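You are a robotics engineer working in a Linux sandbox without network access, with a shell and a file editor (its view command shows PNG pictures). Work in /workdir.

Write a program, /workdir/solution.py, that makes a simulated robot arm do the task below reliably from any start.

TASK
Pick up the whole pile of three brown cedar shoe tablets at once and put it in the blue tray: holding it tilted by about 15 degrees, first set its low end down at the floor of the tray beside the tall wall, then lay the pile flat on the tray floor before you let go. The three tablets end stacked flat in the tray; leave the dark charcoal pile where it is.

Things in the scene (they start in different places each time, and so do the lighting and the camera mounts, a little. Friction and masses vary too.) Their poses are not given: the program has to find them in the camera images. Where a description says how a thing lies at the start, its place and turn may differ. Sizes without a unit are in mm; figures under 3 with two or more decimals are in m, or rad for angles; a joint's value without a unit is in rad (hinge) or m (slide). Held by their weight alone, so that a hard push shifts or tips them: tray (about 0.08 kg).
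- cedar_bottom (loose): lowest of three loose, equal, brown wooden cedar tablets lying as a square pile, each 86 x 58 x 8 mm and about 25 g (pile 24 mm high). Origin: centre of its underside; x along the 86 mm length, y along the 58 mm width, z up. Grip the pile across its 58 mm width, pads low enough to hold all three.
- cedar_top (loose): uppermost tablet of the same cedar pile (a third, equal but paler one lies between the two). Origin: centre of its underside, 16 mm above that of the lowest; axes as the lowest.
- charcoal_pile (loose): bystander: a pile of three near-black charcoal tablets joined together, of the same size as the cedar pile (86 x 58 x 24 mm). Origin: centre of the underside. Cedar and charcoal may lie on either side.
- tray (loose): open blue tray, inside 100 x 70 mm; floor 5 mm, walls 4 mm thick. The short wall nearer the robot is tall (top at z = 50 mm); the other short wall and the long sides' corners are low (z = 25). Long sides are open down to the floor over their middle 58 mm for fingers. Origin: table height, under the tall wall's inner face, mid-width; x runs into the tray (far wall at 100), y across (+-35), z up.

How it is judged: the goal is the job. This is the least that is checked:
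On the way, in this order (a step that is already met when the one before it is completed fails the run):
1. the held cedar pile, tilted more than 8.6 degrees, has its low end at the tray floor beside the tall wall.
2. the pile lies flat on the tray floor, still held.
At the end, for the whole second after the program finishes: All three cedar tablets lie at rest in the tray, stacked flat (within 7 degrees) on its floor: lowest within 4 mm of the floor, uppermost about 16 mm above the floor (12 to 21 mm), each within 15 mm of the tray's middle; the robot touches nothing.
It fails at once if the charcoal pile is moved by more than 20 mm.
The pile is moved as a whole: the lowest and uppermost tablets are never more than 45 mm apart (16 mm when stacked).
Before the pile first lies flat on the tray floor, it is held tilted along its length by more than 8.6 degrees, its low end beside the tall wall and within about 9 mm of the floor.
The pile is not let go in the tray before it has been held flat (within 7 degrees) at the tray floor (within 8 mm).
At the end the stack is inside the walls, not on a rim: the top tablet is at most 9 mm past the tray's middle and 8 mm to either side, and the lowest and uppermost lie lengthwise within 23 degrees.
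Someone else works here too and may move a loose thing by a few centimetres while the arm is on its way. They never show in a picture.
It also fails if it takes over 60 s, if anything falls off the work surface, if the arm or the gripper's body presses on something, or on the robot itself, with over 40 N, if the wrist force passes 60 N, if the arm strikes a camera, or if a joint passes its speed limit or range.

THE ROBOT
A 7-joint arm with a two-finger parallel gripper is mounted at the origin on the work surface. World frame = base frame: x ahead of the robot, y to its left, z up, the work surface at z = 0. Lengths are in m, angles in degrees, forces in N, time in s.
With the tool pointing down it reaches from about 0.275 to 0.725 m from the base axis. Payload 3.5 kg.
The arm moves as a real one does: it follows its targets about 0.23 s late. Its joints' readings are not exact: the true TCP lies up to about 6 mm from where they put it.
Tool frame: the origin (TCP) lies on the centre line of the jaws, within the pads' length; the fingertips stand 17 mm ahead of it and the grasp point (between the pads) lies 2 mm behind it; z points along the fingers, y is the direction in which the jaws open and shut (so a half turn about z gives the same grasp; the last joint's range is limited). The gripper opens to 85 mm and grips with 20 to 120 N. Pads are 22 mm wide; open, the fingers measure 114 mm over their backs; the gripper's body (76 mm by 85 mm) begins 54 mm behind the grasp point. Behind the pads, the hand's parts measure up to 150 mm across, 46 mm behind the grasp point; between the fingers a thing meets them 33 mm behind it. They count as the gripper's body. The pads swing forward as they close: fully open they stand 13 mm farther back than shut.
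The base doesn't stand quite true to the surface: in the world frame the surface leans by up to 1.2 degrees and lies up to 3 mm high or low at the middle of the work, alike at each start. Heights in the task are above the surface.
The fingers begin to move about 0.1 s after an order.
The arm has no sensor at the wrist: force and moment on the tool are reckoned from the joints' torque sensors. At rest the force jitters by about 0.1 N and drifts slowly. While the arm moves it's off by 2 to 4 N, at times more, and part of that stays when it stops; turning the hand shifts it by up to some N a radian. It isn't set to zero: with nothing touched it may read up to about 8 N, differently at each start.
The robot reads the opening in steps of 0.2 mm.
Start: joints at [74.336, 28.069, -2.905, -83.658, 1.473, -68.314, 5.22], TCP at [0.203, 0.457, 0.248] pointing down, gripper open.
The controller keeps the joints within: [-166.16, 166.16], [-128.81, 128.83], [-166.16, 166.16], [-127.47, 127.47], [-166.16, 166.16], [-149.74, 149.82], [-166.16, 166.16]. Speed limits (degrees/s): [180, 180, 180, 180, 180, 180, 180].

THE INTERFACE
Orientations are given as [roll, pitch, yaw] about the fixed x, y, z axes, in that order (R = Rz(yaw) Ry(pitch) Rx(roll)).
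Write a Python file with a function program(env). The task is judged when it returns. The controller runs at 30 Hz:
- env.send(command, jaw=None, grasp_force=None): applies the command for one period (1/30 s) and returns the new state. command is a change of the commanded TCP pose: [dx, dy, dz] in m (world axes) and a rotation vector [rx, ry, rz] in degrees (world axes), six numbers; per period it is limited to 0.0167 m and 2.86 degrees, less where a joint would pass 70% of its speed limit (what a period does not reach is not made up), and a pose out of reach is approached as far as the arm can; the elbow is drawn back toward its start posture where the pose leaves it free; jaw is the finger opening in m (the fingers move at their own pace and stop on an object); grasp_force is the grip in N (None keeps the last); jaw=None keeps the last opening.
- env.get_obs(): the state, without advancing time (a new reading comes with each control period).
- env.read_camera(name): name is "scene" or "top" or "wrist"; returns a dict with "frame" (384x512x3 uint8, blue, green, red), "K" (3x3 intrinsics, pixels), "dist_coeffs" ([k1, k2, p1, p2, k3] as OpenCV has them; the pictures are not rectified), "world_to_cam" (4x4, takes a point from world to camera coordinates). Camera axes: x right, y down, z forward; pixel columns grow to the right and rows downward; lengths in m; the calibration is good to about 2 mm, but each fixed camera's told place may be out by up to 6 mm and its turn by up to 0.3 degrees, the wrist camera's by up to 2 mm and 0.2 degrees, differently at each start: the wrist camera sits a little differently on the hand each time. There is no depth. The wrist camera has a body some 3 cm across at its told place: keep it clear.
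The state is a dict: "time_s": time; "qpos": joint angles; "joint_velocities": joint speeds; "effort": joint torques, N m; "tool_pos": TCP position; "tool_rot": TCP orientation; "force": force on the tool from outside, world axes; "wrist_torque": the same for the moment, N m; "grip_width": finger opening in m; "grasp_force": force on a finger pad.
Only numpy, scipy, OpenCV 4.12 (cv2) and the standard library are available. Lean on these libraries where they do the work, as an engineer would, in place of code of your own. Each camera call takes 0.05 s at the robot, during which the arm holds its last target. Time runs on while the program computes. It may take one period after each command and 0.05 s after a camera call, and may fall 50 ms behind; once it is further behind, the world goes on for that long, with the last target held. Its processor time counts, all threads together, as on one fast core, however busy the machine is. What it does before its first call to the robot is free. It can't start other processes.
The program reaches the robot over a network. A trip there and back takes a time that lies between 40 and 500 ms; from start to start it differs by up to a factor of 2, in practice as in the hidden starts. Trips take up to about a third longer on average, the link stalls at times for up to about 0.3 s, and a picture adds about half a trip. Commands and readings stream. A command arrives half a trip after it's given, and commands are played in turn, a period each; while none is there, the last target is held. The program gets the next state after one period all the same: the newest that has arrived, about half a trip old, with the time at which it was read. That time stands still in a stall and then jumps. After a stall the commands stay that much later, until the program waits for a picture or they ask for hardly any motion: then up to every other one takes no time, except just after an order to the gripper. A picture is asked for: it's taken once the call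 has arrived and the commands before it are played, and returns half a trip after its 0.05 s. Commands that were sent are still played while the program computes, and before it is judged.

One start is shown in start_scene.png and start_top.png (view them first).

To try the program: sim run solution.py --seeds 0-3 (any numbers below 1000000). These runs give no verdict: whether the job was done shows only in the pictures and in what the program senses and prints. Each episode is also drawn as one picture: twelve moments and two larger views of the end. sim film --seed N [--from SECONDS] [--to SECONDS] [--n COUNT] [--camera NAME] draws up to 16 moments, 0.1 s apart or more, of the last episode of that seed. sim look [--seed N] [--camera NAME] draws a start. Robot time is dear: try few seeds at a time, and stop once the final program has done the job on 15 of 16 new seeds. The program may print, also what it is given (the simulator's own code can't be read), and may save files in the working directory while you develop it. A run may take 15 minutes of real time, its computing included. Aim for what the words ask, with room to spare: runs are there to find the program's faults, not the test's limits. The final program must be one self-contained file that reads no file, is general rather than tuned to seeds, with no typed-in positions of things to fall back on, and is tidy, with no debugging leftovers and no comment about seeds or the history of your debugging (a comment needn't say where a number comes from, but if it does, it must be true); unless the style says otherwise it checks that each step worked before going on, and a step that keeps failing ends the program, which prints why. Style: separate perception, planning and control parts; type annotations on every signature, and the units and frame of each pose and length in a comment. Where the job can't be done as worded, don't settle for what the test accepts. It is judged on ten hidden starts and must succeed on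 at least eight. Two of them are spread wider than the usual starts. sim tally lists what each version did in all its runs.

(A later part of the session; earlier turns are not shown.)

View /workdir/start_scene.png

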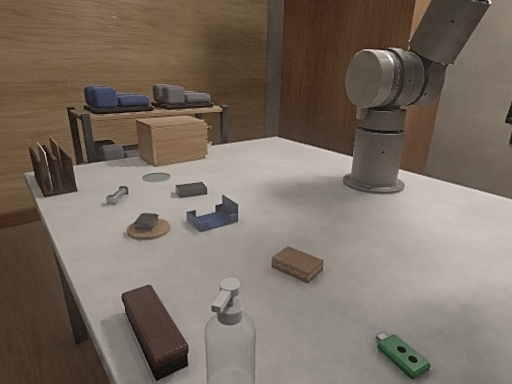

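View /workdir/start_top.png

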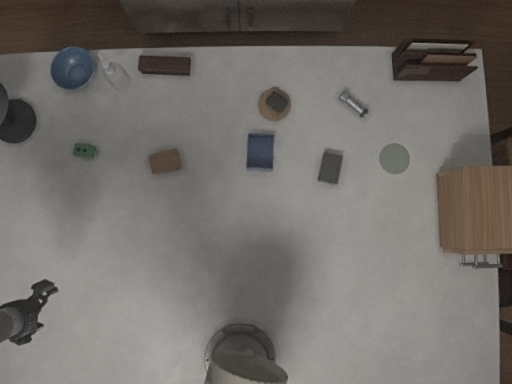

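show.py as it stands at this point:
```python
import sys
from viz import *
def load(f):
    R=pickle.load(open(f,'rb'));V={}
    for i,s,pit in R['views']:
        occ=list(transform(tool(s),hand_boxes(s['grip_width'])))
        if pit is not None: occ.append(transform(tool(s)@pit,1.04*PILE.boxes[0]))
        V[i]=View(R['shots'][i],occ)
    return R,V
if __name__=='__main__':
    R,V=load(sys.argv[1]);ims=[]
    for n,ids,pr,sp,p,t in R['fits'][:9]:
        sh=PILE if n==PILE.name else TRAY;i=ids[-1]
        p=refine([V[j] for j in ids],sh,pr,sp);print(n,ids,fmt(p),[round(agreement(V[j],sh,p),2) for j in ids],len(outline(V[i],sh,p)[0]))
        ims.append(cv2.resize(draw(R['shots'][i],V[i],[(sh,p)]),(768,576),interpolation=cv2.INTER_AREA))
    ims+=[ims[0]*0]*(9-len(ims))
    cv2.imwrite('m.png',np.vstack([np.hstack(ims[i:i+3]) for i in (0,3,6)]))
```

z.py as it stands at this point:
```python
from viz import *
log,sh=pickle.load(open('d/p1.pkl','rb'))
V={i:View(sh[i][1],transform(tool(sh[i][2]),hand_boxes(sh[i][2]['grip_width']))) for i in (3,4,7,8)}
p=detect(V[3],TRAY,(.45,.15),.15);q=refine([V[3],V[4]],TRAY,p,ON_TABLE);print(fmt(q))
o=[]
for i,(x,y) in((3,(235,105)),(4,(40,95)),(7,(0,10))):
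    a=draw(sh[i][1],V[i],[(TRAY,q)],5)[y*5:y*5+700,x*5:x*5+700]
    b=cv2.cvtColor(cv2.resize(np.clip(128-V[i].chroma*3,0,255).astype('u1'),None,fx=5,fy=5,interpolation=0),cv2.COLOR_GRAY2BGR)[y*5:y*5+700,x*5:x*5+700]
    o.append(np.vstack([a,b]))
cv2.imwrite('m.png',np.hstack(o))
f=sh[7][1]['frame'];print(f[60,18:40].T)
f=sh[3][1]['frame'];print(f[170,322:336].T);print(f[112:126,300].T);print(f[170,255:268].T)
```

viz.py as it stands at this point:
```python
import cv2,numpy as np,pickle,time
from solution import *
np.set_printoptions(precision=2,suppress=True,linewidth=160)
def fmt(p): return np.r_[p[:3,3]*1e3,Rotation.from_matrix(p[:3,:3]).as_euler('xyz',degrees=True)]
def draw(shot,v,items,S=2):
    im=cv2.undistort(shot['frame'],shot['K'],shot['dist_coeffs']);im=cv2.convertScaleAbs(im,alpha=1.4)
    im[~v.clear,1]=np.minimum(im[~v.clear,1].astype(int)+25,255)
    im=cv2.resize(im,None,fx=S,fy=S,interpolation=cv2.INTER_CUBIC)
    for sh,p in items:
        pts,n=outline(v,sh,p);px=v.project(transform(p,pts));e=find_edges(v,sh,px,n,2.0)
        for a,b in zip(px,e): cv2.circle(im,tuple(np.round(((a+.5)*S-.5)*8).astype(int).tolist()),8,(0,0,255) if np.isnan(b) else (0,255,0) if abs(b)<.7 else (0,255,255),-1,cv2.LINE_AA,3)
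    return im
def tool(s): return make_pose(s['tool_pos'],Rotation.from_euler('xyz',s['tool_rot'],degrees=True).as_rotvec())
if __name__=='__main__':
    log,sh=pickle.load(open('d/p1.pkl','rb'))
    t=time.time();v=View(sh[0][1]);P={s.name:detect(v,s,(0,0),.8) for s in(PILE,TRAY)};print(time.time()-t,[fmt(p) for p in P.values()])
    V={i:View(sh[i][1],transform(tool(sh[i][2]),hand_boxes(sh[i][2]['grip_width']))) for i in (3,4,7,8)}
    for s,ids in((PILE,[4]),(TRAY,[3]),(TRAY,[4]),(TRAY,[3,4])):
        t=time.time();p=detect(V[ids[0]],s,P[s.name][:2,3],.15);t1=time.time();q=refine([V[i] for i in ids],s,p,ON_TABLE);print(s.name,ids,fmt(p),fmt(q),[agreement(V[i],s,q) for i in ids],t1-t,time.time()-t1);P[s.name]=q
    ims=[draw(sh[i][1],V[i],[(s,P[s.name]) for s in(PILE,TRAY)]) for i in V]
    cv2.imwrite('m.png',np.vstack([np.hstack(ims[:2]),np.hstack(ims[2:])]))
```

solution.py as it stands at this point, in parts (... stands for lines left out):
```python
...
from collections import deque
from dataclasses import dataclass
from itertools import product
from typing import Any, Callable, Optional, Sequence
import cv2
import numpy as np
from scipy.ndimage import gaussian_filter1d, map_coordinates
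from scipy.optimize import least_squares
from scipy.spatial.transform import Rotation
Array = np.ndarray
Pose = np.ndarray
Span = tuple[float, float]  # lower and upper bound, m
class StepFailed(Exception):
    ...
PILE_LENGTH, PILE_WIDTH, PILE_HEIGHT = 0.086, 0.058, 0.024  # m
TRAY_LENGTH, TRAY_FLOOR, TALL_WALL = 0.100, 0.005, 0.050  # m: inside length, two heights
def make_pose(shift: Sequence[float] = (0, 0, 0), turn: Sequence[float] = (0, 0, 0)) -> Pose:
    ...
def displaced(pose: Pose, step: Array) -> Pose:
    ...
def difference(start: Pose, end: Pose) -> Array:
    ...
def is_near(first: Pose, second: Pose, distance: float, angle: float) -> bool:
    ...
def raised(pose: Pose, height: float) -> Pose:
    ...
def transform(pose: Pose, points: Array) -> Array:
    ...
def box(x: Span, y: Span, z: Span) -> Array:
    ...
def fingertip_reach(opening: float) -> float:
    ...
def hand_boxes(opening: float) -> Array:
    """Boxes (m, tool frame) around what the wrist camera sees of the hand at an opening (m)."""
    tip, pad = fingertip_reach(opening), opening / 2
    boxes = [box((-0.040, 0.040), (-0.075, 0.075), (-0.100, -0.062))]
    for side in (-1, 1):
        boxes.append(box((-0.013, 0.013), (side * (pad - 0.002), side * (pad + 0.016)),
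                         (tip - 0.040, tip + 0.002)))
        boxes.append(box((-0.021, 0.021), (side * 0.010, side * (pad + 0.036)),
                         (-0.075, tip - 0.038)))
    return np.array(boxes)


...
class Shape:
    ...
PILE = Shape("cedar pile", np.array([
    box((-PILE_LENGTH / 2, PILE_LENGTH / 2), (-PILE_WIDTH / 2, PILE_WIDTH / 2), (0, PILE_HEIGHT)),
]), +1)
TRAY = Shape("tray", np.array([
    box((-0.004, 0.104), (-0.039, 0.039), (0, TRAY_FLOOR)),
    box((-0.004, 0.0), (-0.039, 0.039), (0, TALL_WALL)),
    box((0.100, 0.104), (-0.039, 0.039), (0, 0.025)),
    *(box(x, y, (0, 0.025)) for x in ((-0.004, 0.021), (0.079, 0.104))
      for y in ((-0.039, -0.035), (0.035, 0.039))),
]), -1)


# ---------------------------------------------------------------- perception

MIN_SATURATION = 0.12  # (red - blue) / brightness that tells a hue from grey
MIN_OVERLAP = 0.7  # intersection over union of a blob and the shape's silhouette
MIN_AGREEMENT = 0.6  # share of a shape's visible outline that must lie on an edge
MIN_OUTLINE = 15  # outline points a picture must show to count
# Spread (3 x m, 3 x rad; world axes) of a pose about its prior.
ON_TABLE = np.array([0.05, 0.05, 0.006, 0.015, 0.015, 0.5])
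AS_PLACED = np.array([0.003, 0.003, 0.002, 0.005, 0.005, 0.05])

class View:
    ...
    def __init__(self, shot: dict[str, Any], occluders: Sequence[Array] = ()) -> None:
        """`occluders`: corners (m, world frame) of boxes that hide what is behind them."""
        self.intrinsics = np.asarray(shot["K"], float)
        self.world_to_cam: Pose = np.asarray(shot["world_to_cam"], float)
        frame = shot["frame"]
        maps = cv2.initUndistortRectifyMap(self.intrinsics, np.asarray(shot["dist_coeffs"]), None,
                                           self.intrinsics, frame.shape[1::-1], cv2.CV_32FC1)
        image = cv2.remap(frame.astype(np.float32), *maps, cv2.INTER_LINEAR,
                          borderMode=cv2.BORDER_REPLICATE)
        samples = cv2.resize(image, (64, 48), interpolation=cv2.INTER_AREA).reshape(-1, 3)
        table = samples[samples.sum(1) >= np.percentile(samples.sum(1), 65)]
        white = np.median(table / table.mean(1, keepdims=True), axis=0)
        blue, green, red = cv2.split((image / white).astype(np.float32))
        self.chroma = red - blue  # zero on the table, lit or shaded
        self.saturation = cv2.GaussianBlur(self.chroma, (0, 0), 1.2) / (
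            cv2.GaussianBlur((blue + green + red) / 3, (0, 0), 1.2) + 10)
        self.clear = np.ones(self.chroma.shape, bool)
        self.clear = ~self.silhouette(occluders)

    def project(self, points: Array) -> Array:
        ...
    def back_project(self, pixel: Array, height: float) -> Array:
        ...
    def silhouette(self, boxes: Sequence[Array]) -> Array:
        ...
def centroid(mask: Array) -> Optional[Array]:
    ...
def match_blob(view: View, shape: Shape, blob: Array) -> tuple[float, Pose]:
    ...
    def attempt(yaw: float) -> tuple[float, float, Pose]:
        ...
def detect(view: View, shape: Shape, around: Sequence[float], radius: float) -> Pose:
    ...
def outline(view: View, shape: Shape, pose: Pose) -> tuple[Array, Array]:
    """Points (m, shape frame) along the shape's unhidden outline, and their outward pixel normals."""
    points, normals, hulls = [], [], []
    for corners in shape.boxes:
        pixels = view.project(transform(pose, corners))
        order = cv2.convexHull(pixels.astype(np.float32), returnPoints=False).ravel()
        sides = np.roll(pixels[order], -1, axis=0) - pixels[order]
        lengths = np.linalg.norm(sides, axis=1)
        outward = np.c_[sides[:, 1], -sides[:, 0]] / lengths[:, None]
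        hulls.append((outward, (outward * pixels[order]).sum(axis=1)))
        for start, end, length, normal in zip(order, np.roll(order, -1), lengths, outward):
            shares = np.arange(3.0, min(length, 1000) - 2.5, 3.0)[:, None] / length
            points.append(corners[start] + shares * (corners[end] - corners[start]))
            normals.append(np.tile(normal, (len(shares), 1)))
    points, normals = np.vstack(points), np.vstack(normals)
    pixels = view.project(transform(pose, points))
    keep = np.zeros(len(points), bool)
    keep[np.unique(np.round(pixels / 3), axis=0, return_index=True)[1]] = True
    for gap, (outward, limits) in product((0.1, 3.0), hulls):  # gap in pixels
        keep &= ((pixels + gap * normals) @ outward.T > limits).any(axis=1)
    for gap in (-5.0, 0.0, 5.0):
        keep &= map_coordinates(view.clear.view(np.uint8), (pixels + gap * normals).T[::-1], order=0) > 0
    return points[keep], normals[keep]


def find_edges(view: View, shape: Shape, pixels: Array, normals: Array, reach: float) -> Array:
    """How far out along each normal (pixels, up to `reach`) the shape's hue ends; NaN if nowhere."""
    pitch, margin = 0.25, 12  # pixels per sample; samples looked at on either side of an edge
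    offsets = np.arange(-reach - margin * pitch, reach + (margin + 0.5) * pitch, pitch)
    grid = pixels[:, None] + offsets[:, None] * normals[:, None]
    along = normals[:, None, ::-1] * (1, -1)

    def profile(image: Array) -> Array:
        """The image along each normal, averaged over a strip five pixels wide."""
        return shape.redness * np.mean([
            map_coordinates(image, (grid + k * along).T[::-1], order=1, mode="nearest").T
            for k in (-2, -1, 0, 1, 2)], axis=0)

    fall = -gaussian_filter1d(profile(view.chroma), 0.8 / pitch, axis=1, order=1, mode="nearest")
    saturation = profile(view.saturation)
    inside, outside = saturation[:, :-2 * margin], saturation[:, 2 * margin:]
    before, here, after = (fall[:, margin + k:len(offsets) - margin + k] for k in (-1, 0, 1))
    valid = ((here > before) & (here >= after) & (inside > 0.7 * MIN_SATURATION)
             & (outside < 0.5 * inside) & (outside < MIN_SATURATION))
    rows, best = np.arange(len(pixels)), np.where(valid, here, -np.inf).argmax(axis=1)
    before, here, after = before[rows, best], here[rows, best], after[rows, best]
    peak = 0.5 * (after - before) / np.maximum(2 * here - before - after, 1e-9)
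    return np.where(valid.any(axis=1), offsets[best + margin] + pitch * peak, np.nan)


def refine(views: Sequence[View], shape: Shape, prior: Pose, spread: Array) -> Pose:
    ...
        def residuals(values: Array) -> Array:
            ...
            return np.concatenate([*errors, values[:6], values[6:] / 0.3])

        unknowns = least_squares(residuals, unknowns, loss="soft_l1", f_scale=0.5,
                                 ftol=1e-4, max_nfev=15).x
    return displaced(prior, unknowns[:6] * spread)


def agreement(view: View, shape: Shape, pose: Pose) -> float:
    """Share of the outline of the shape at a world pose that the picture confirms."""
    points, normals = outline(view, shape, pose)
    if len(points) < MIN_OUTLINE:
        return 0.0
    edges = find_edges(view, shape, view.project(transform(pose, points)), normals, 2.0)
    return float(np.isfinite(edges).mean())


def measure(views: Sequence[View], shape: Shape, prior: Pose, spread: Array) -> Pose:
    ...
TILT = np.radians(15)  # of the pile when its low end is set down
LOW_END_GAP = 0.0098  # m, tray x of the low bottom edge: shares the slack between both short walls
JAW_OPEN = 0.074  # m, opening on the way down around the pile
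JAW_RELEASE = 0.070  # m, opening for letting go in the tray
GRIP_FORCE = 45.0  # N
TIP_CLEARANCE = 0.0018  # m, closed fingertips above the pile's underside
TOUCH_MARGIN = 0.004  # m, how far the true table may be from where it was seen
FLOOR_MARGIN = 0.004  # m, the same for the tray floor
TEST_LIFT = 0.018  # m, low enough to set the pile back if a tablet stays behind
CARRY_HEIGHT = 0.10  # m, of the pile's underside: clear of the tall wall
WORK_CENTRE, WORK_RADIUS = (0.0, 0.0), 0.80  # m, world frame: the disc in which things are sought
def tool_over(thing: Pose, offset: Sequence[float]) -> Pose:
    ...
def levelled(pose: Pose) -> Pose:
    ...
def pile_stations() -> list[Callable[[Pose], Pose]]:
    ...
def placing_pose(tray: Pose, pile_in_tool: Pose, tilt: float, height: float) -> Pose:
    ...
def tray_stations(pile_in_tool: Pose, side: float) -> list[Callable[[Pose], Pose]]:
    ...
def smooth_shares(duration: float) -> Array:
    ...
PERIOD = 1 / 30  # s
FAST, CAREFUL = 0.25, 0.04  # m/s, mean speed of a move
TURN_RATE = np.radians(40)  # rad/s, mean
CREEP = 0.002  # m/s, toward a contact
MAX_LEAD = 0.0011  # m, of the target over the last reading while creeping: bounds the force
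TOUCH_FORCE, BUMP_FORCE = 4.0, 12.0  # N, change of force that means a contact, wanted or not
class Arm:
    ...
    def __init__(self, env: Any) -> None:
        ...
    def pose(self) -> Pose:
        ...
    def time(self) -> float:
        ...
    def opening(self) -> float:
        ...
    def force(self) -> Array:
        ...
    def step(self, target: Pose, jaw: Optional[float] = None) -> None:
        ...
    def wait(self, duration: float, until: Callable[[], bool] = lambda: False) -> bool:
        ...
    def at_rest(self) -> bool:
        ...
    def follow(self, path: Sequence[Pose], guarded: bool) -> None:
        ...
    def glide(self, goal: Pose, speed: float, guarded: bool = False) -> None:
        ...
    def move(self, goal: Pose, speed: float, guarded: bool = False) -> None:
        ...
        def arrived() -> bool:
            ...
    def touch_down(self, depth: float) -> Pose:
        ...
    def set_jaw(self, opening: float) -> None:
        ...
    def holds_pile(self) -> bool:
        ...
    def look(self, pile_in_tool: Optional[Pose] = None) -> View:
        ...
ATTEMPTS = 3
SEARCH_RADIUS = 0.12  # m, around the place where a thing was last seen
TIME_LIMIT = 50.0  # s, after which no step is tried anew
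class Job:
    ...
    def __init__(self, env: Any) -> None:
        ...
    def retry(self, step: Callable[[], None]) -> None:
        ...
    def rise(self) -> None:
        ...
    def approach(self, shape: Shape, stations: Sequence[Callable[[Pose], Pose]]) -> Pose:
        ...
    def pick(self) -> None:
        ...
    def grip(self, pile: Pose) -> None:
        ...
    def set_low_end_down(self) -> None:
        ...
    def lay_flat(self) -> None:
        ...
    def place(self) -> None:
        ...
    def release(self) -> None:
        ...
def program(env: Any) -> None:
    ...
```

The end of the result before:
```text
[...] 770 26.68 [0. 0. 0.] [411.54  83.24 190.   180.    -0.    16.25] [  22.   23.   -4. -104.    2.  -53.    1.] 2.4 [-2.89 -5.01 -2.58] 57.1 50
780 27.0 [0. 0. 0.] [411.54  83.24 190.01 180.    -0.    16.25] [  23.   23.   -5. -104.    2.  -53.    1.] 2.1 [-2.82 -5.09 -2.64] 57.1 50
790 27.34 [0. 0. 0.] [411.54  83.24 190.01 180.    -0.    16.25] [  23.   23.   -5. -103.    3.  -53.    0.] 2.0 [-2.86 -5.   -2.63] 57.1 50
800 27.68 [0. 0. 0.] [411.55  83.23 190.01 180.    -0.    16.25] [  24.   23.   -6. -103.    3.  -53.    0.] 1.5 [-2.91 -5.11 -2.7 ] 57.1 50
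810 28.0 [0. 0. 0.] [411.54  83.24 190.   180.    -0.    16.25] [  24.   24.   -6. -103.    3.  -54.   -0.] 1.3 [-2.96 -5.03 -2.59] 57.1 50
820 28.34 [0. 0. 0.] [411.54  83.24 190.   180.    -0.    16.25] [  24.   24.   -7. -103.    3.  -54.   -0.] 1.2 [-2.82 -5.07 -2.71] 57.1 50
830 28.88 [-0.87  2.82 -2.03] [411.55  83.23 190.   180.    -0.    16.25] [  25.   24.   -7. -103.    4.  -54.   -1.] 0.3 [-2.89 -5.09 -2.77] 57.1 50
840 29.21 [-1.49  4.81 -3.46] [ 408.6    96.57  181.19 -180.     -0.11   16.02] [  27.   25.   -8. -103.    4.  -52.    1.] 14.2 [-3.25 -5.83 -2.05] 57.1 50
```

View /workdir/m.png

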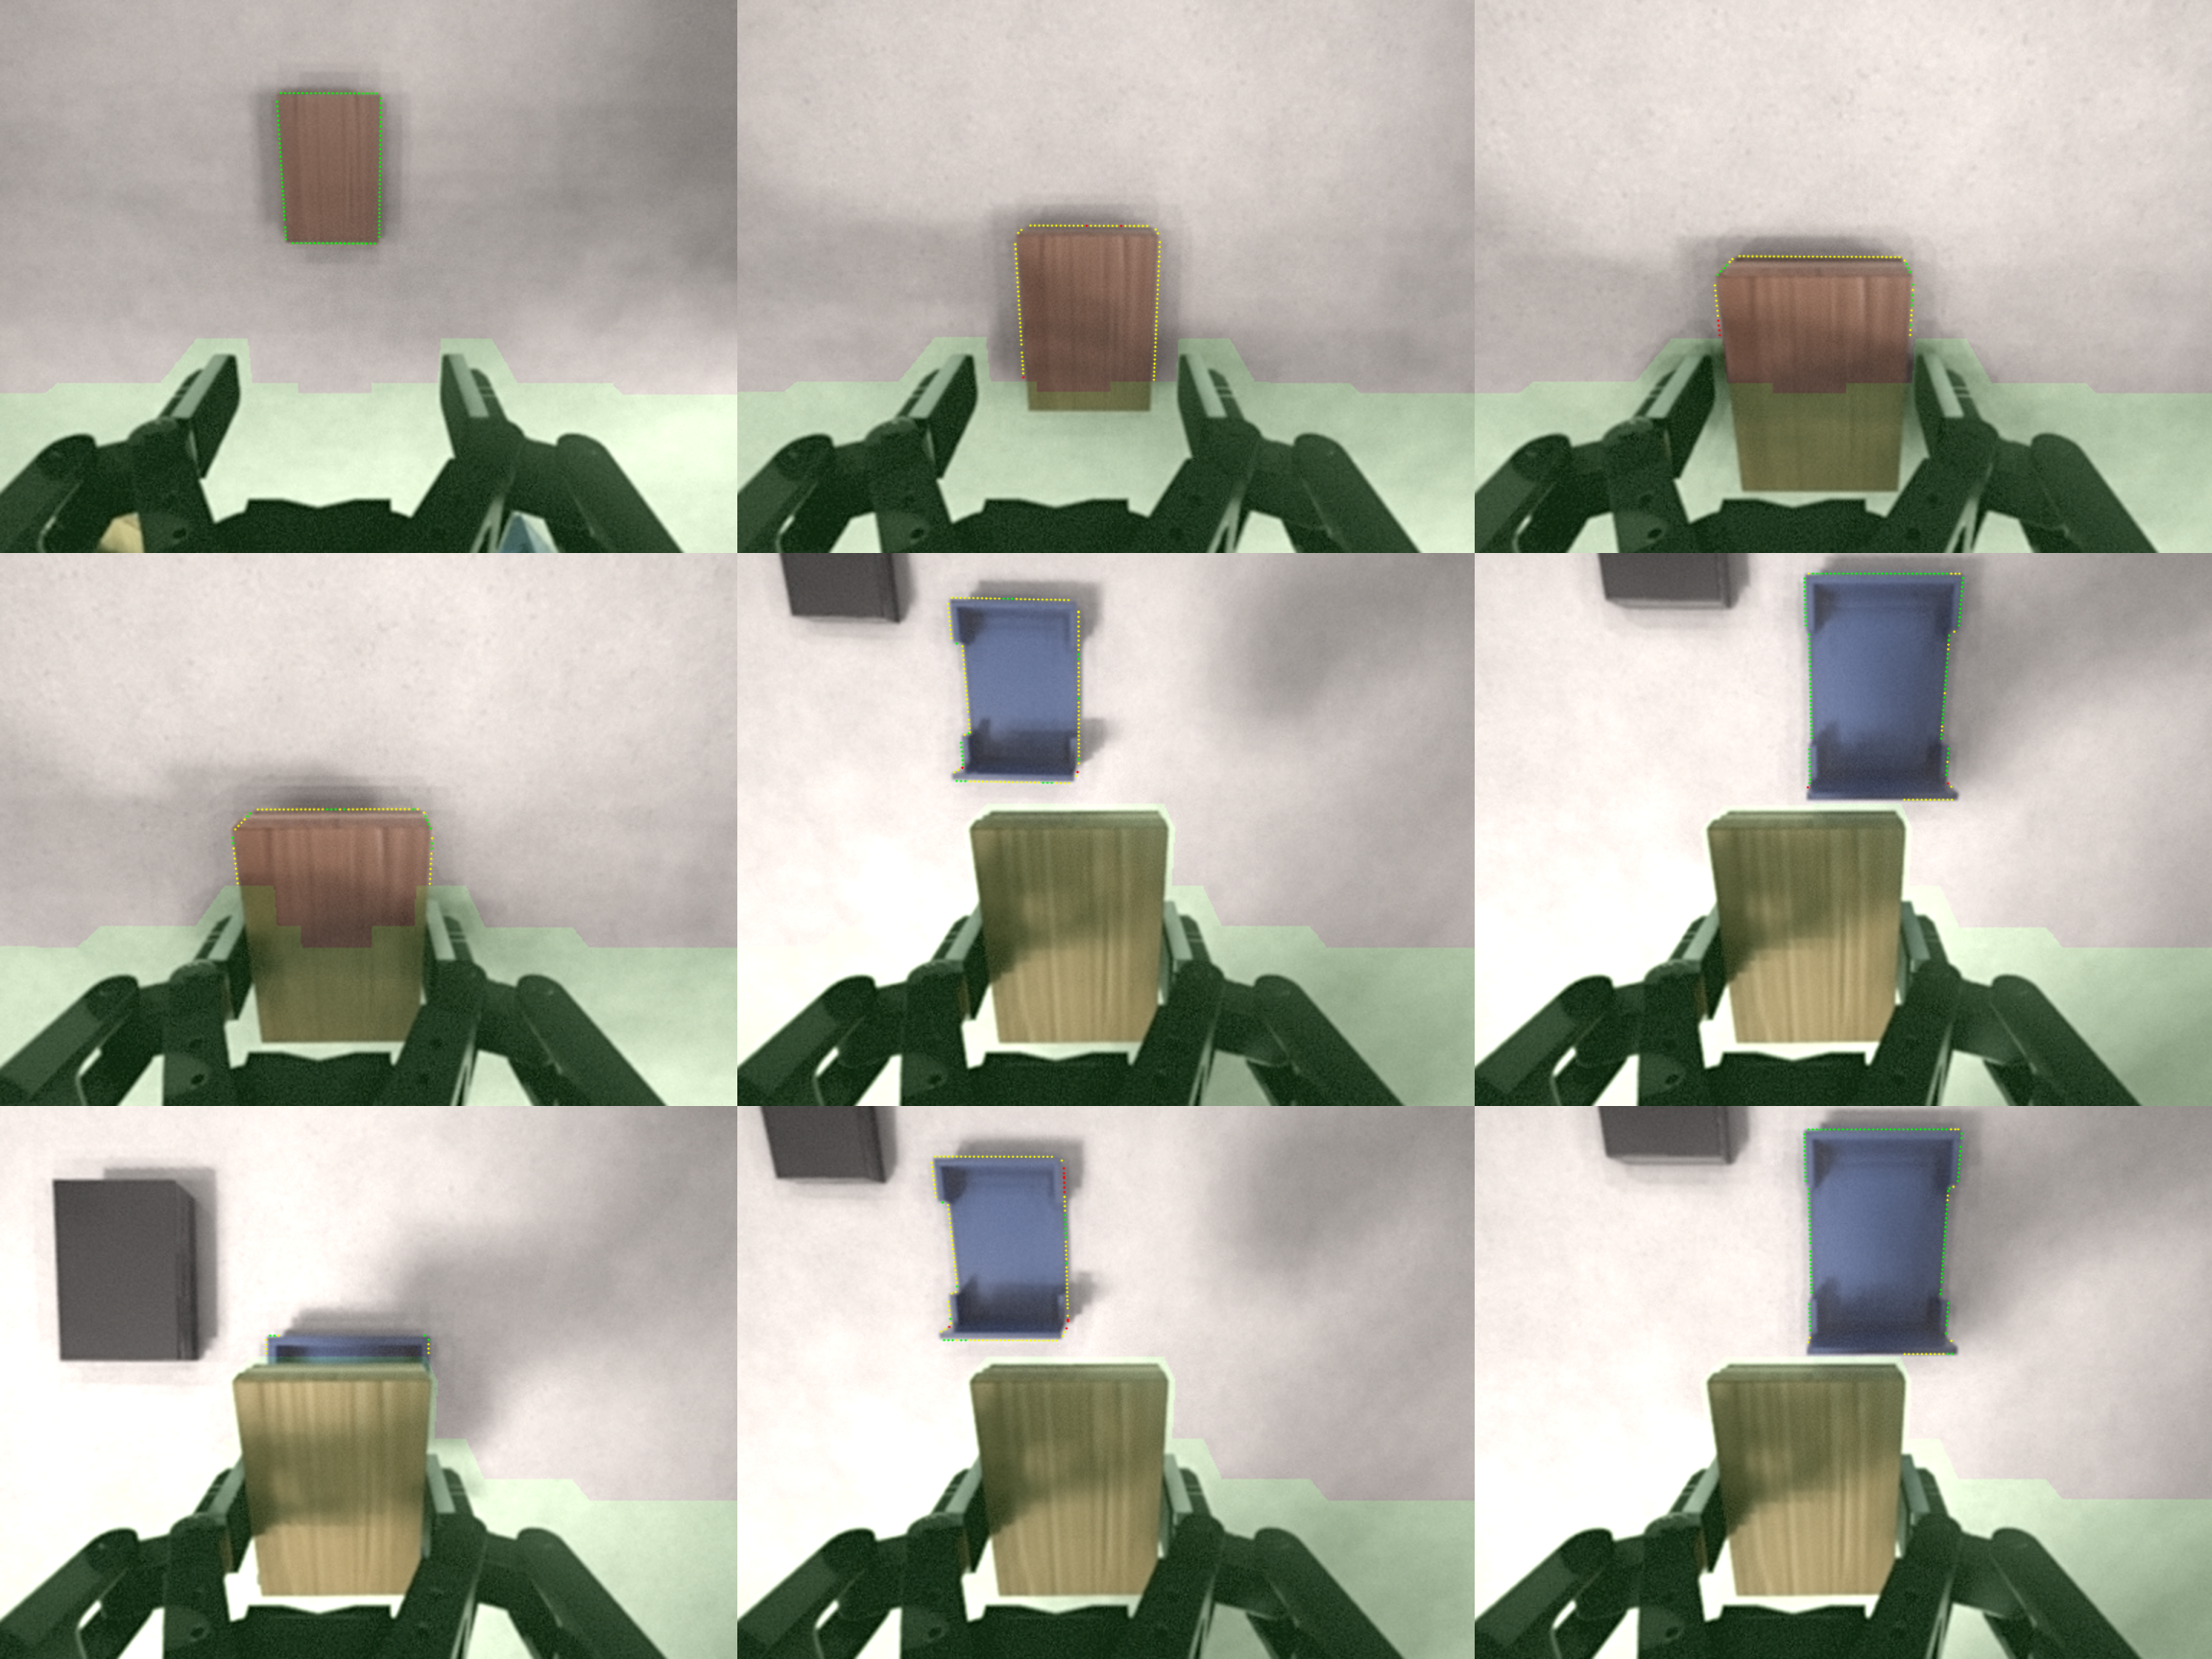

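```bash
cd /workdir; python3 - <<'E'
s=open('solution.py').read()
s=s.replace('''    boxes = [box((-0.040, 0.040), (-0.075, 0.075), (-0.100, -0.062))]
    for side in (-1, 1):
        boxes.append(box((-0.013, 0.013), (side * (pad - 0.002), side * (pad + 0.016)),
                         (tip - 0.040, tip + 0.002)))
        boxes.append(box((-0.021, 0.021), (side * 0.010, side * (pad + 0.036)),
                         (-0.075, tip - 0.038)))
''','''    boxes = [box((-0.015, 0.015), (-0.075, 0.075), (-0.100, -0.062))]
    for side in (-1, 1):
        boxes.append(box((-0.013, 0.013), (side * (pad - 0.002), side * (pad + 0.016)),
                         (tip - 0.040, tip + 0.002)))
        boxes.append(box((-0.020, 0.020), (side * (pad - 0.010), side * (pad + 0.036)),
                         (-0.075, tip - 0.038)))
''')
s=s.replace('''    keep = np.zeros(len(points), bool)
    keep[np.unique(np.round(pixels / 3), axis=0, return_index=True)[1]] = True
''','''    keep = np.ones(len(points), bool)
''')
s=s.replace('''    return points[keep], normals[keep]
''','''    distinct = np.unique(np.round(pixels[keep] / 3), axis=0, return_index=True)[1]
    return points[keep][distinct], normals[keep][distinct]
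''')
s=s.replace('''        self.saturation = cv2.GaussianBlur(self.chroma, (0, 0), 1.2) / (
            cv2.GaussianBlur((blue + green + red) / 3, (0, 0), 1.2) + 10)
''','''        self.brightness = 0.114 * blue + 0.587 * green + 0.299 * red
        self.saturation = cv2.GaussianBlur(self.chroma, (0, 0), 1.2) / (
            cv2.GaussianBlur(self.brightness, (0, 0), 1.2) + 10)
''')
open('solution.py','w').write(s)
E
cat > prof.py <<'E'
from show import *
np.set_printoptions(precision=0,suppress=True,linewidth=220)
R,V=load('d/r35782.pkl')
for sh,ids in((PILE,[1,2,3]),(TRAY,[5,6,7])):
    pr=[f for f in R['fits'] if f[1]==ids][0][2]
    p=refine([V[i] for i in ids],sh,pr,ON_TABLE);print(fmt(p).round(2).tolist())
    for i in ids:
        v=V[i];pts,n=outline(v,sh,p);px=v.project(transform(p,pts))
        key=np.c_[np.round(n*3),np.round(pts[:,2]*1e3)]
        for k in np.unique(key,axis=0):
            m=(key==k).all(1)
            if m.sum()<8: continue
            g=px[m][:,None]+np.arange(-6,6.1,1)[:,None]*n[m][:,None]
            print(i,k,m.sum(),'L',map_coordinates(v.brightness,g.T[::-1],order=1).mean(1),'C',sh.redness*map_coordinates(v.chroma,g.T[::-1],order=1).mean(1))
E
python3 prof.py
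```

```text
[465.9, -230.33, 1.09, -0.73, -4.33, -112.42]
1 [-3.  0. 24.] 32 L [72. 72. 73. 74. 74. 75. 79. 84. 89. 91. 93. 95. 97.] C [25. 25. 24. 23. 21. 17. 13.  9.  6.  4.  2.  2.  2.]
1 [ 0. -3.  0.] 21 L [ 81.  82.  82.  82.  83.  83.  84.  86.  88.  91.  96. 102. 108.] C [25. 25. 25. 24. 23. 20. 17. 13.  9.  6.  4.  2.  1.]
1 [-0.  3. 24.] 20 L [ 70.  70.  69.  70.  74.  84.  95. 100. 100. 101. 103. 105. 106.] C [23. 22. 21. 19. 16. 12.  8.  5.  3.  2.  1.  1.  1.]
1 [ 3.  0. 24.] 32 L [ 74.  74.  75.  74.  76.  80.  84.  86.  88.  90.  94.  97. 100.] C [24. 23. 22. 20. 17. 13.  9.  6.  4.  3.  2.  2.  2.]
2 [-3.  0. 24.] 37 L [63. 64. 65. 65. 68. 75. 83. 89. 92. 93. 93. 95. 97.] C [24. 23. 22. 20. 16. 12.  8.  5.  3.  2.  2.  1.  1.]
2 [ 0. -3.  0.] 29 L [ 80.  82.  82.  80.  80.  87.  93.  95.  94.  96.  99. 102. 105.] C [19. 17. 14. 11.  9.  6.  4.  3.  2.  2.  2.  2.  2.]
2 [-0.  3. 24.] 27 L [ 63.  62.  62.  65.  78.  96. 109. 111. 111. 111. 113. 114. 116.] C [22. 21. 19. 17. 13.  8.  4.  2.  1.  1.  0.  0.  0.]
2 [ 3.  0. 24.] 36 L [69. 69. 69. 68. 71. 78. 85. 88. 90. 90. 90. 92. 94.] C [23. 23. 22. 20. 17. 13.  9.  6.  4.  2.  2.  2.  1.]
3 [-3.  0. 24.] 28 L [ 64.  66.  68.  72.  79.  90. 100. 106. 107. 107. 107. 107. 108.] C [22. 20. 17. 14. 10.  7.  4.  2.  1.  1.  1.  1.  1.]
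3 [ 0. -3.  0.] 39 L [94. 90. 81. 68. 62. 69. 82. 89. 90. 91. 92. 95. 99.] C [20. 19. 18. 16. 13. 10.  7.  4.  3.  2.  2.  2.  2.]
3 [ 3.  0. 24.] 9 L [ 82.  80.  79.  82.  88.  96. 102. 106. 106. 106. 106. 106. 106.] C [28. 28. 26. 23. 19. 14.  9.  5.  3.  2.  2.  2.  1.]
[424.16, 140.92, -1.58, -0.01, -0.39, 15.1]
5 [-3.  0.  5.] 20 L [ 86.  86.  86.  85.  85.  97. 119. 137. 144. 147. 151. 157. 160.] C [35. 35. 34. 31. 27. 22. 16. 11.  7.  4.  2.  2.  2.]
5 [-3.  0. 25.] 15 L [ 52.  61.  74.  84.  90. 102. 122. 140. 147. 150. 151. 154. 157.] C [20. 23. 25. 26. 24. 20. 15. 10.  6.  4.  2.  2.  1.]
5 [ 0. -3. 25.] 28 L [ 73.  80.  85.  86.  84.  83.  86.  91.  94.  97. 100. 105. 108.] C [30. 32. 33. 32. 30. 26. 20. 14.  9.  6.  4.  3.  2.]
5 [-0.  3. 50.] 27 L [ 57.  64.  79.  91.  97. 106. 128. 151. 159. 159. 158. 159. 160.] C [23. 25. 27. 28. 26. 22. 17. 12.  8.  5.  3.  2.  2.]
5 [ 3. -0.  0.] 34 L [ 76.  80.  82.  82.  82.  84.  88.  93.  98. 107. 118. 127. 131.] C [31. 32. 31. 29. 26. 21. 15. 10.  6.  4.  3.  2.  2.]
6 [-3.  0.  5.] 25 L [ 87.  88.  87.  86.  87.  97. 118. 138. 147. 148. 150. 154. 159.] C [36. 36. 35. 32. 28. 23. 18. 12.  8.  5.  3.  2.  2.]
6 [-3.  0. 25.] 20 L [ 67.  77.  85.  88.  88.  98. 120. 138. 145. 146. 146. 149. 154.] C [23. 27. 30. 30. 27. 22. 17. 12.  7.  4.  3.  2.  2.]
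6 [ 0. -3. 25.] 36 L [ 76.  80.  80.  79.  79.  82.  87.  92.  94.  95.  97.  99. 101.] C [31. 32. 32. 30. 26. 21. 16. 11.  7.  4.  3.  2.  2.]
6 [-0.  3. 50.] 12 L [ 59.  62.  65.  64.  63.  75. 109. 142. 155. 156. 156. 157. 158.] C [17. 18. 17. 16. 14. 11.  8.  7.  4.  2.  1.  1.  0.]
6 [3. 0. 5.] 25 L [59. 58. 58. 57. 57. 61. 71. 82. 87. 88. 89. 92. 96.] C [23. 23. 22. 20. 18. 15. 11.  8.  5.  3.  2.  2.  2.]
6 [ 3.  0. 25.] 20 L [52. 58. 63. 66. 66. 67. 75. 85. 92. 93. 94. 96. 99.] C [19. 21. 21. 21. 19. 16. 12.  8.  5.  3.  2.  1.  1.]
7 [-0. -3. 25.] 37 L [ 76.  79.  78.  78.  77.  81.  88.  94.  97.  99. 104. 111. 116.] C [26. 28. 28. 27. 23. 19. 13.  8.  4.  2.  1.  1.  1.]
```

```bash
cd /workdir; cat > z.py <<'E'
from show import *
R,V=load('d/r35782.pkl')
o=[]
for i,(x,y) in((1,(160,45)),(2,(170,135)),(3,(155,165)),(4,(150,165))):
    im=cv2.undistort(R['shots'][i]['frame'],R['shots'][i]['K'],R['shots'][i]['dist_coeffs'])[y:y+160,x:x+160]
    o.append(cv2.resize(cv2.convertScaleAbs(im,alpha=2,beta=-40),None,fx=6,fy=6,interpolation=cv2.INTER_CUBIC))
cv2.imwrite('m.png',np.vstack([np.hstack(o[:2]),np.hstack(o[2:])]))
for i,s,p in R['views']: print(i,fmt(tool(s)),fmt(np.linalg.inv(tool(s))@np.linalg.inv(R['shots'][i]['world_to_cam'])))
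E
python3 z.py
```

View /workdir/m.png

```text
1 [ 477.12 -169.12  150.    180.      0.   -112.25] [  84.32    9.03 -125.01  -19.15   -0.04   89.95]
2 [ 467.44 -229.96   63.49  179.73   -0.08 -112.37] [  84.2     8.78 -125.23  -19.16   -0.07   89.92]
3 [ 466.42 -229.82   15.54  179.43    2.   -112.51] [  84.32    9.08 -125.24  -19.14   -0.03   89.95]
4 [ 466.14 -229.35   32.55  178.9     3.07 -112.69] [  84.36    9.01 -124.85  -19.16   -0.04   89.95]
5 [411.54  83.24 190.   180.    -0.    16.25] [  84.32    9.04 -125.01  -19.15   -0.04   89.95]
6 [386.78 160.28 133.82 179.98   0.08  15.15] [  84.57    9.07 -125.24  -19.12   -0.05   89.97]
7 [470.32 151.85  82.11 179.99 -15.4   15.  ] [  84.32    9.03 -125.01  -19.15   -0.04   89.95]
8 [415.71  76.55 188.24 180.     0.01  15.18] [  84.2     8.98 -124.81  -19.16   -0.03   89.96]
9 [ 387.92  160.8   134.5  -180.     -0.01   15.02] [  84.37    9.21 -125.14  -19.15   -0.03   89.96]
10 [ 470.92  151.49   82.33 -179.63  -15.05   14.97] [  84.32    9.06 -125.01  -19.15   -0.04   89.95]
```

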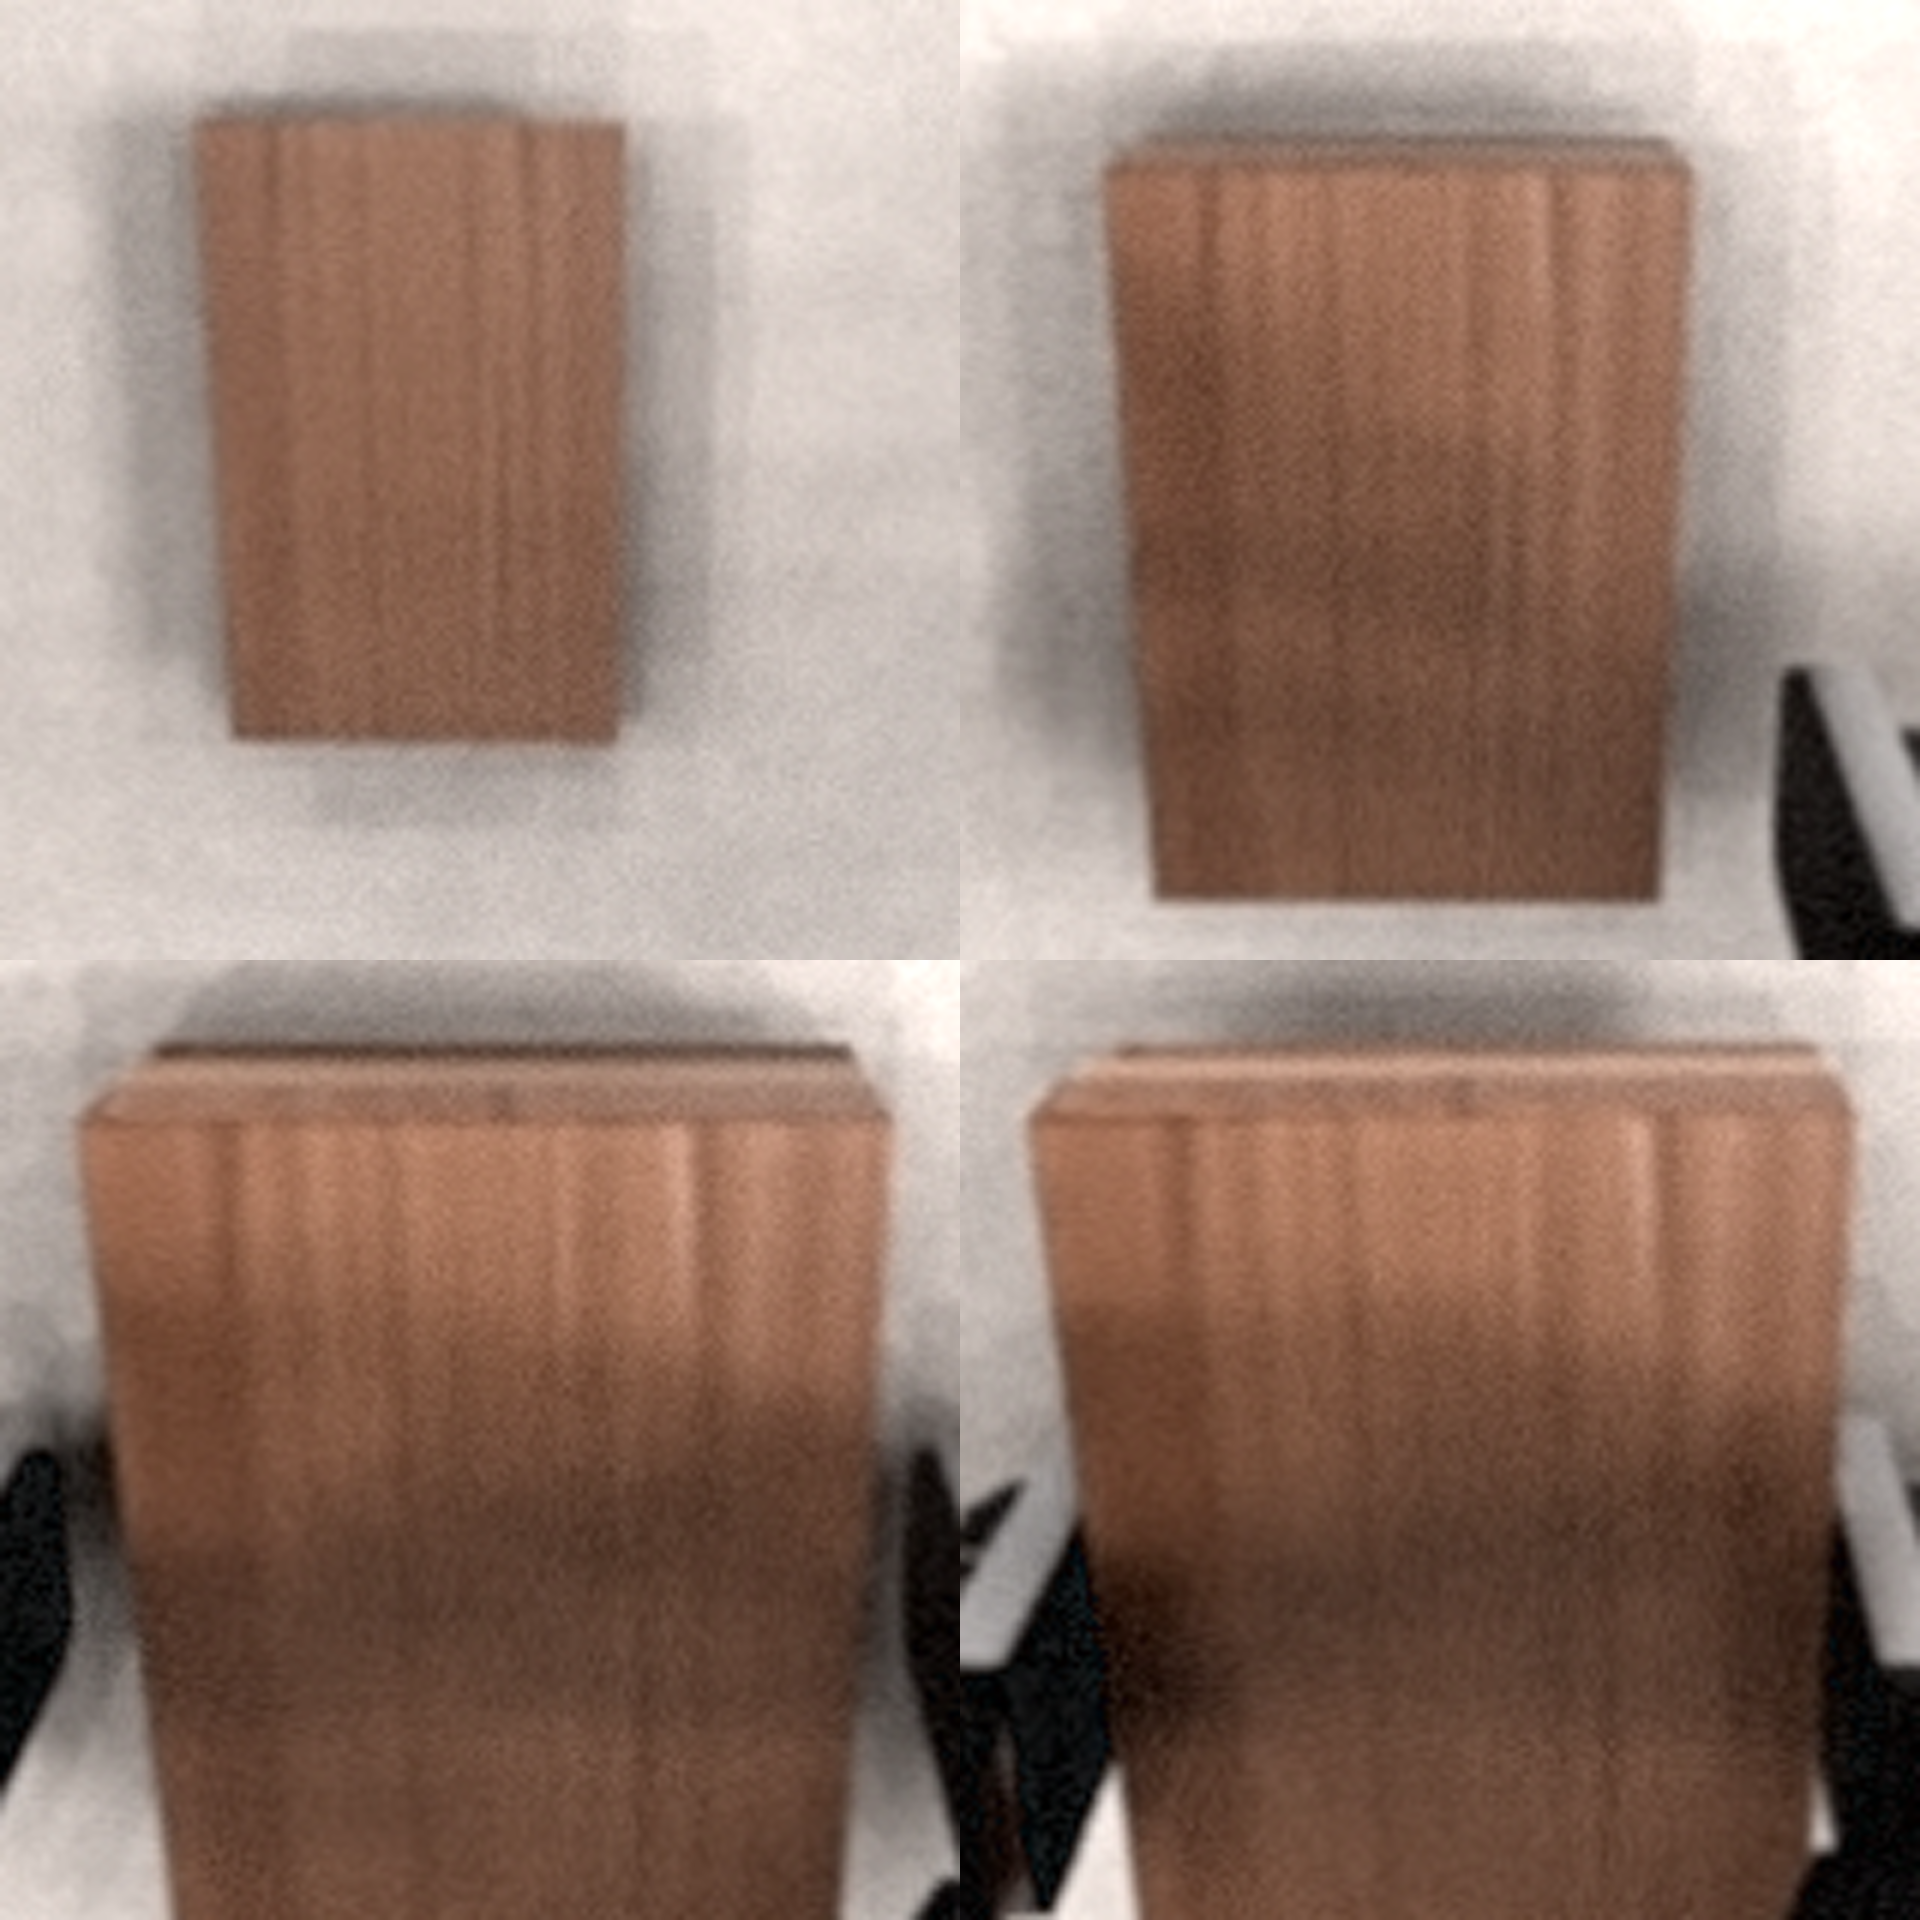

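```bash
cd /workdir; python3 - <<'E'
s=open('solution.py').read()
a=s.index('def find_edges');b=s.index('def agreement')
s=s[:a]+'''def strongest_peak(values: Array, allowed: Array, offsets: Array) -> Array:
    """Per row, the offset of the highest allowed local maximum; NaN if there is none."""
    peaks = allowed & (values > np.roll(values, 1, axis=1)) & (values >= np.roll(values, -1, axis=1))
    return np.where(peaks.any(axis=1), offsets[np.where(peaks, values, -np.inf).argmax(axis=1)], np.nan)


def find_edges(view: View, shape: Shape, pixels: Array, normals: Array, reach: float) -> tuple[Array, Array]:
    """How far out along each normal (pixels, about `reach` at most) the shape ends, and a weight.

    The hue tells the shape from its shadow but is blurred, so a step in brightness close
    to the end of the hue is preferred. The distance is NaN where no edge is found.
    """
    pitch, margin = 0.2, 15  # pixels per sample; samples looked at on either side of an edge
    offsets = np.arange(-reach - margin * pitch, reach + (margin + 0.5) * pitch, pitch)
    grid = pixels[:, None] + offsets[:, None] * normals[:, None]
    along = normals[:, None, ::-1] * (1, -1)

    def profile(image: Array) -> Array:
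        """The image along each normal, averaged over a strip five pixels wide."""
        return np.mean([map_coordinates(image, (grid + k * along).T[::-1], order=1, mode="nearest").T
                        for k in (-2, -1, 0, 1, 2)], axis=0)

    def slope(values: Array) -> Array:
        """Smoothed change per pixel along each normal."""
        return gaussian_filter1d(values, 0.7 / pitch, axis=1, order=1, mode="nearest") / pitch

    saturation = shape.redness * profile(view.saturation)
    inside, outside = np.roll(saturation, margin, axis=1), np.roll(saturation, -margin, axis=1)
    hue_ends = ((np.abs(offsets) <= reach) & (inside > 0.7 * MIN_SATURATION)
                & (outside < np.minimum(0.6 * inside, MIN_SATURATION)))
    by_hue = strongest_peak(-shape.redness * slope(profile(view.chroma)), hue_ends, offsets)
    rise = slope(np.log(profile(view.brightness) + 10))
    close = np.abs(offsets - by_hue[:, None] - 0.5) < 2.0
    by_brightness = strongest_peak(rise, close & (rise > MIN_STEP), offsets)
    sharp = np.isfinite(by_brightness)
    return np.where(sharp, by_brightness, by_hue), np.where(sharp, 1.0, 0.3)


def refine(views: Sequence[View], shape: Shape, prior: Pose, spread: Array) -> Pose:
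    """World pose that lays the shape's outline on the edges in all views; `spread` as ON_TABLE."""
    unknowns = np.zeros(7)  # the step from `prior` in units of `spread`; edge bias in pixels
    for reach in (8.0, 4.0, 3.0):  # pixels
        pose = displaced(prior, unknowns[:6] * spread)
        matches = []
        for view in views:
            points, normals = outline(view, shape, pose)
            pixels = view.project(transform(pose, points))
            edges, weights = find_edges(view, shape, pixels, normals, reach)
            found = np.isfinite(edges)
            targets = (pixels * normals).sum(axis=1) + edges
            matches.append((view, points[found], normals[found], targets[found], weights[found]))

        def residuals(values: Array) -> Array:
            """Outline errors in pixels, large ones damped, followed by the departures from the prior."""
            trial = displaced(prior, values[:6] * spread)
            parts = [values[:6], values[6:] / 0.2]
            for view, points, normals, targets, weights in matches:
                errors = (view.project(transform(trial, points)) * normals).sum(axis=1) + values[6] - targets
                parts.append(weights * errors / (1 + (errors / 0.5) ** 2) ** 0.25)
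            return np.concatenate(parts)

        unknowns = least_squares(residuals, unknowns, ftol=1e-4, max_nfev=15).x
    return displaced(prior, unknowns[:6] * spread)


'''+s[b:]
s=s.replace("edges = find_edges(view, shape, view.project(transform(pose, points)), normals, 2.0)","edges, _ = find_edges(view, shape, view.project(transform(pose, points)), normals, 2.5)")
s=s.replace("MIN_OVERLAP =","MIN_STEP = 0.04  # relative rise of brightness per pixel that makes a sharp edge\nMIN_OVERLAP =",1)
open('solution.py','w').write(s)
v=open('viz.py').read().replace("e=find_edges(v,sh,px,n,2.0)","e,w=find_edges(v,sh,px,n,2.5)").replace("abs(b)<.7","abs(b)<.5");open('viz.py','w').write(v)
E
cat > prof.py <<'E'
from show import *
R,V=load('d/r35782.pkl')
for sh,ids in((PILE,[1]),(PILE,[2]),(PILE,[3]),(PILE,[1,2]),(PILE,[1,2,3]),(TRAY,[5]),(TRAY,[6]),(TRAY,[5,6]),(TRAY,[5,6,7]),(TRAY,[8,9,10])):
    pr=levelled([f for f in R['fits'] if f[1][-1]==ids[-1]][0][2])
    p=refine([V[i] for i in ids],sh,pr,ON_TABLE);print(ids,fmt(p).round(2).tolist())
    if len(ids)<3: continue
    for i in ids:
        v=V[i];pts,n=outline(v,sh,p);px=v.project(transform(p,pts));e,w=find_edges(v,sh,px,n,3)
        key=np.c_[np.round(n*3),np.round(pts[:,2]*1e3)]
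        for k in np.unique(key,axis=0):
            m=(key==k).all(1)
            if m.sum()<8: continue
            print('   ',i,k,m.sum(),'%.2f %.2f %.2f'%(np.nanmean(e[m]),np.nanstd(e[m]),(w[m]==1).mean()))
E
python3 prof.py
```

```text
[1] [467.22, -230.26, -1.79, 0.13, -0.2, -112.49]
[2] [467.35, -228.53, -4.17, 0.22, -1.84, -112.69]
[3] [466.44, -228.12, -1.25, -0.64, -0.21, -112.23]
[1, 2] [466.7, -229.87, -2.32, -0.13, -0.78, -112.58]
[1, 2, 3] [466.59, -229.23, -1.71, -0.4, -2.86, -112.68]
    1 [-3.  0. 24.] 32 1.03 0.23 1.00
    1 [ 0. -3. 24.] 23 2.27 0.36 0.30
    1 [-0.  3. 24.] 20 -1.40 0.20 1.00
    1 [ 3.  0. 24.] 32 -0.74 0.34 0.53
    2 [-3.  0. 24.] 36 0.01 0.43 0.97
    2 [ 0. -3.  0.] 28 -0.64 0.37 0.82
    2 [-0.  3. 24.] 27 -1.05 0.15 1.00
    2 [ 3.  0. 24.] 37 -0.23 0.49 0.92
    3 [-3.  0. 24.] 28 -0.76 0.43 1.00
    3 [ 0. -3.  0.] 37 -0.84 0.12 1.00
    3 [-0.  3. 24.] 34 -0.38 0.07 1.00
    3 [ 3.  0. 24.] 31 0.71 0.73 0.81
[5] [424.17, 140.63, -0.8, 0.06, -0.0, 14.97]
[6] [423.98, 140.71, -1.31, 0.29, 0.09, 15.15]
[5, 6] [424.02, 140.71, -1.4, 0.2, 0.05, 15.13]
[5, 6, 7] [424.01, 140.72, -1.52, 0.25, -0.02, 15.1]
    5 [-3.  0.  5.] 20 -0.21 0.10 1.00
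    5 [-3.  0. 25.] 14 -0.01 0.48 0.93
    5 [ 0. -3. 25.] 28 0.50 0.26 0.25
    5 [-0.  3. 50.] 27 -0.06 0.09 1.00
    5 [ 3. -0.  0.] 35 -0.57 0.51 0.23
    6 [-3.  0.  5.] 25 -0.04 0.11 1.00
    6 [-3.  0. 25.] 20 0.06 0.11 1.00
    6 [ 0. -3. 25.] 36 -0.03 0.18 0.42
    6 [-0.  3. 50.] 12 -0.20 0.00 1.00
    6 [3. 0. 5.] 25 -0.20 0.14 1.00
    6 [ 3.  0. 25.] 20 0.05 0.19 1.00
    7 [-0. -3. 25.] 37 -0.26 0.21 0.62
[8, 9, 10] [424.04, 140.72, -1.56, 0.2, 0.02, 15.04]
    8 [-3.  0.  5.] 19 -0.23 0.07 1.00
    8 [-3.  0. 25.] 15 -0.13 0.17 1.00
    8 [ 0. -3. 25.] 28 0.44 0.16 0.25
    8 [-0.  3. 50.] 27 -0.10 0.10 1.00
    8 [ 3. -0.  0.] 35 -0.89 0.81 0.26
    9 [-3.  0.  5.] 24 -0.04 0.10 1.00
    9 [-3.  0. 25.] 20 0.08 0.15 1.00
    9 [ 0. -3. 25.] 36 -0.06 0.21 0.19
    9 [ 0.  3. 50.] 12 -0.03 0.07 1.00
    9 [3. 0. 5.] 24 -0.22 0.13 1.00
    9 [ 3.  0. 25.] 20 0.07 0.17 1.00
    10 [ 0. -3. 25.] 35 -0.20 0.28 0.63
```

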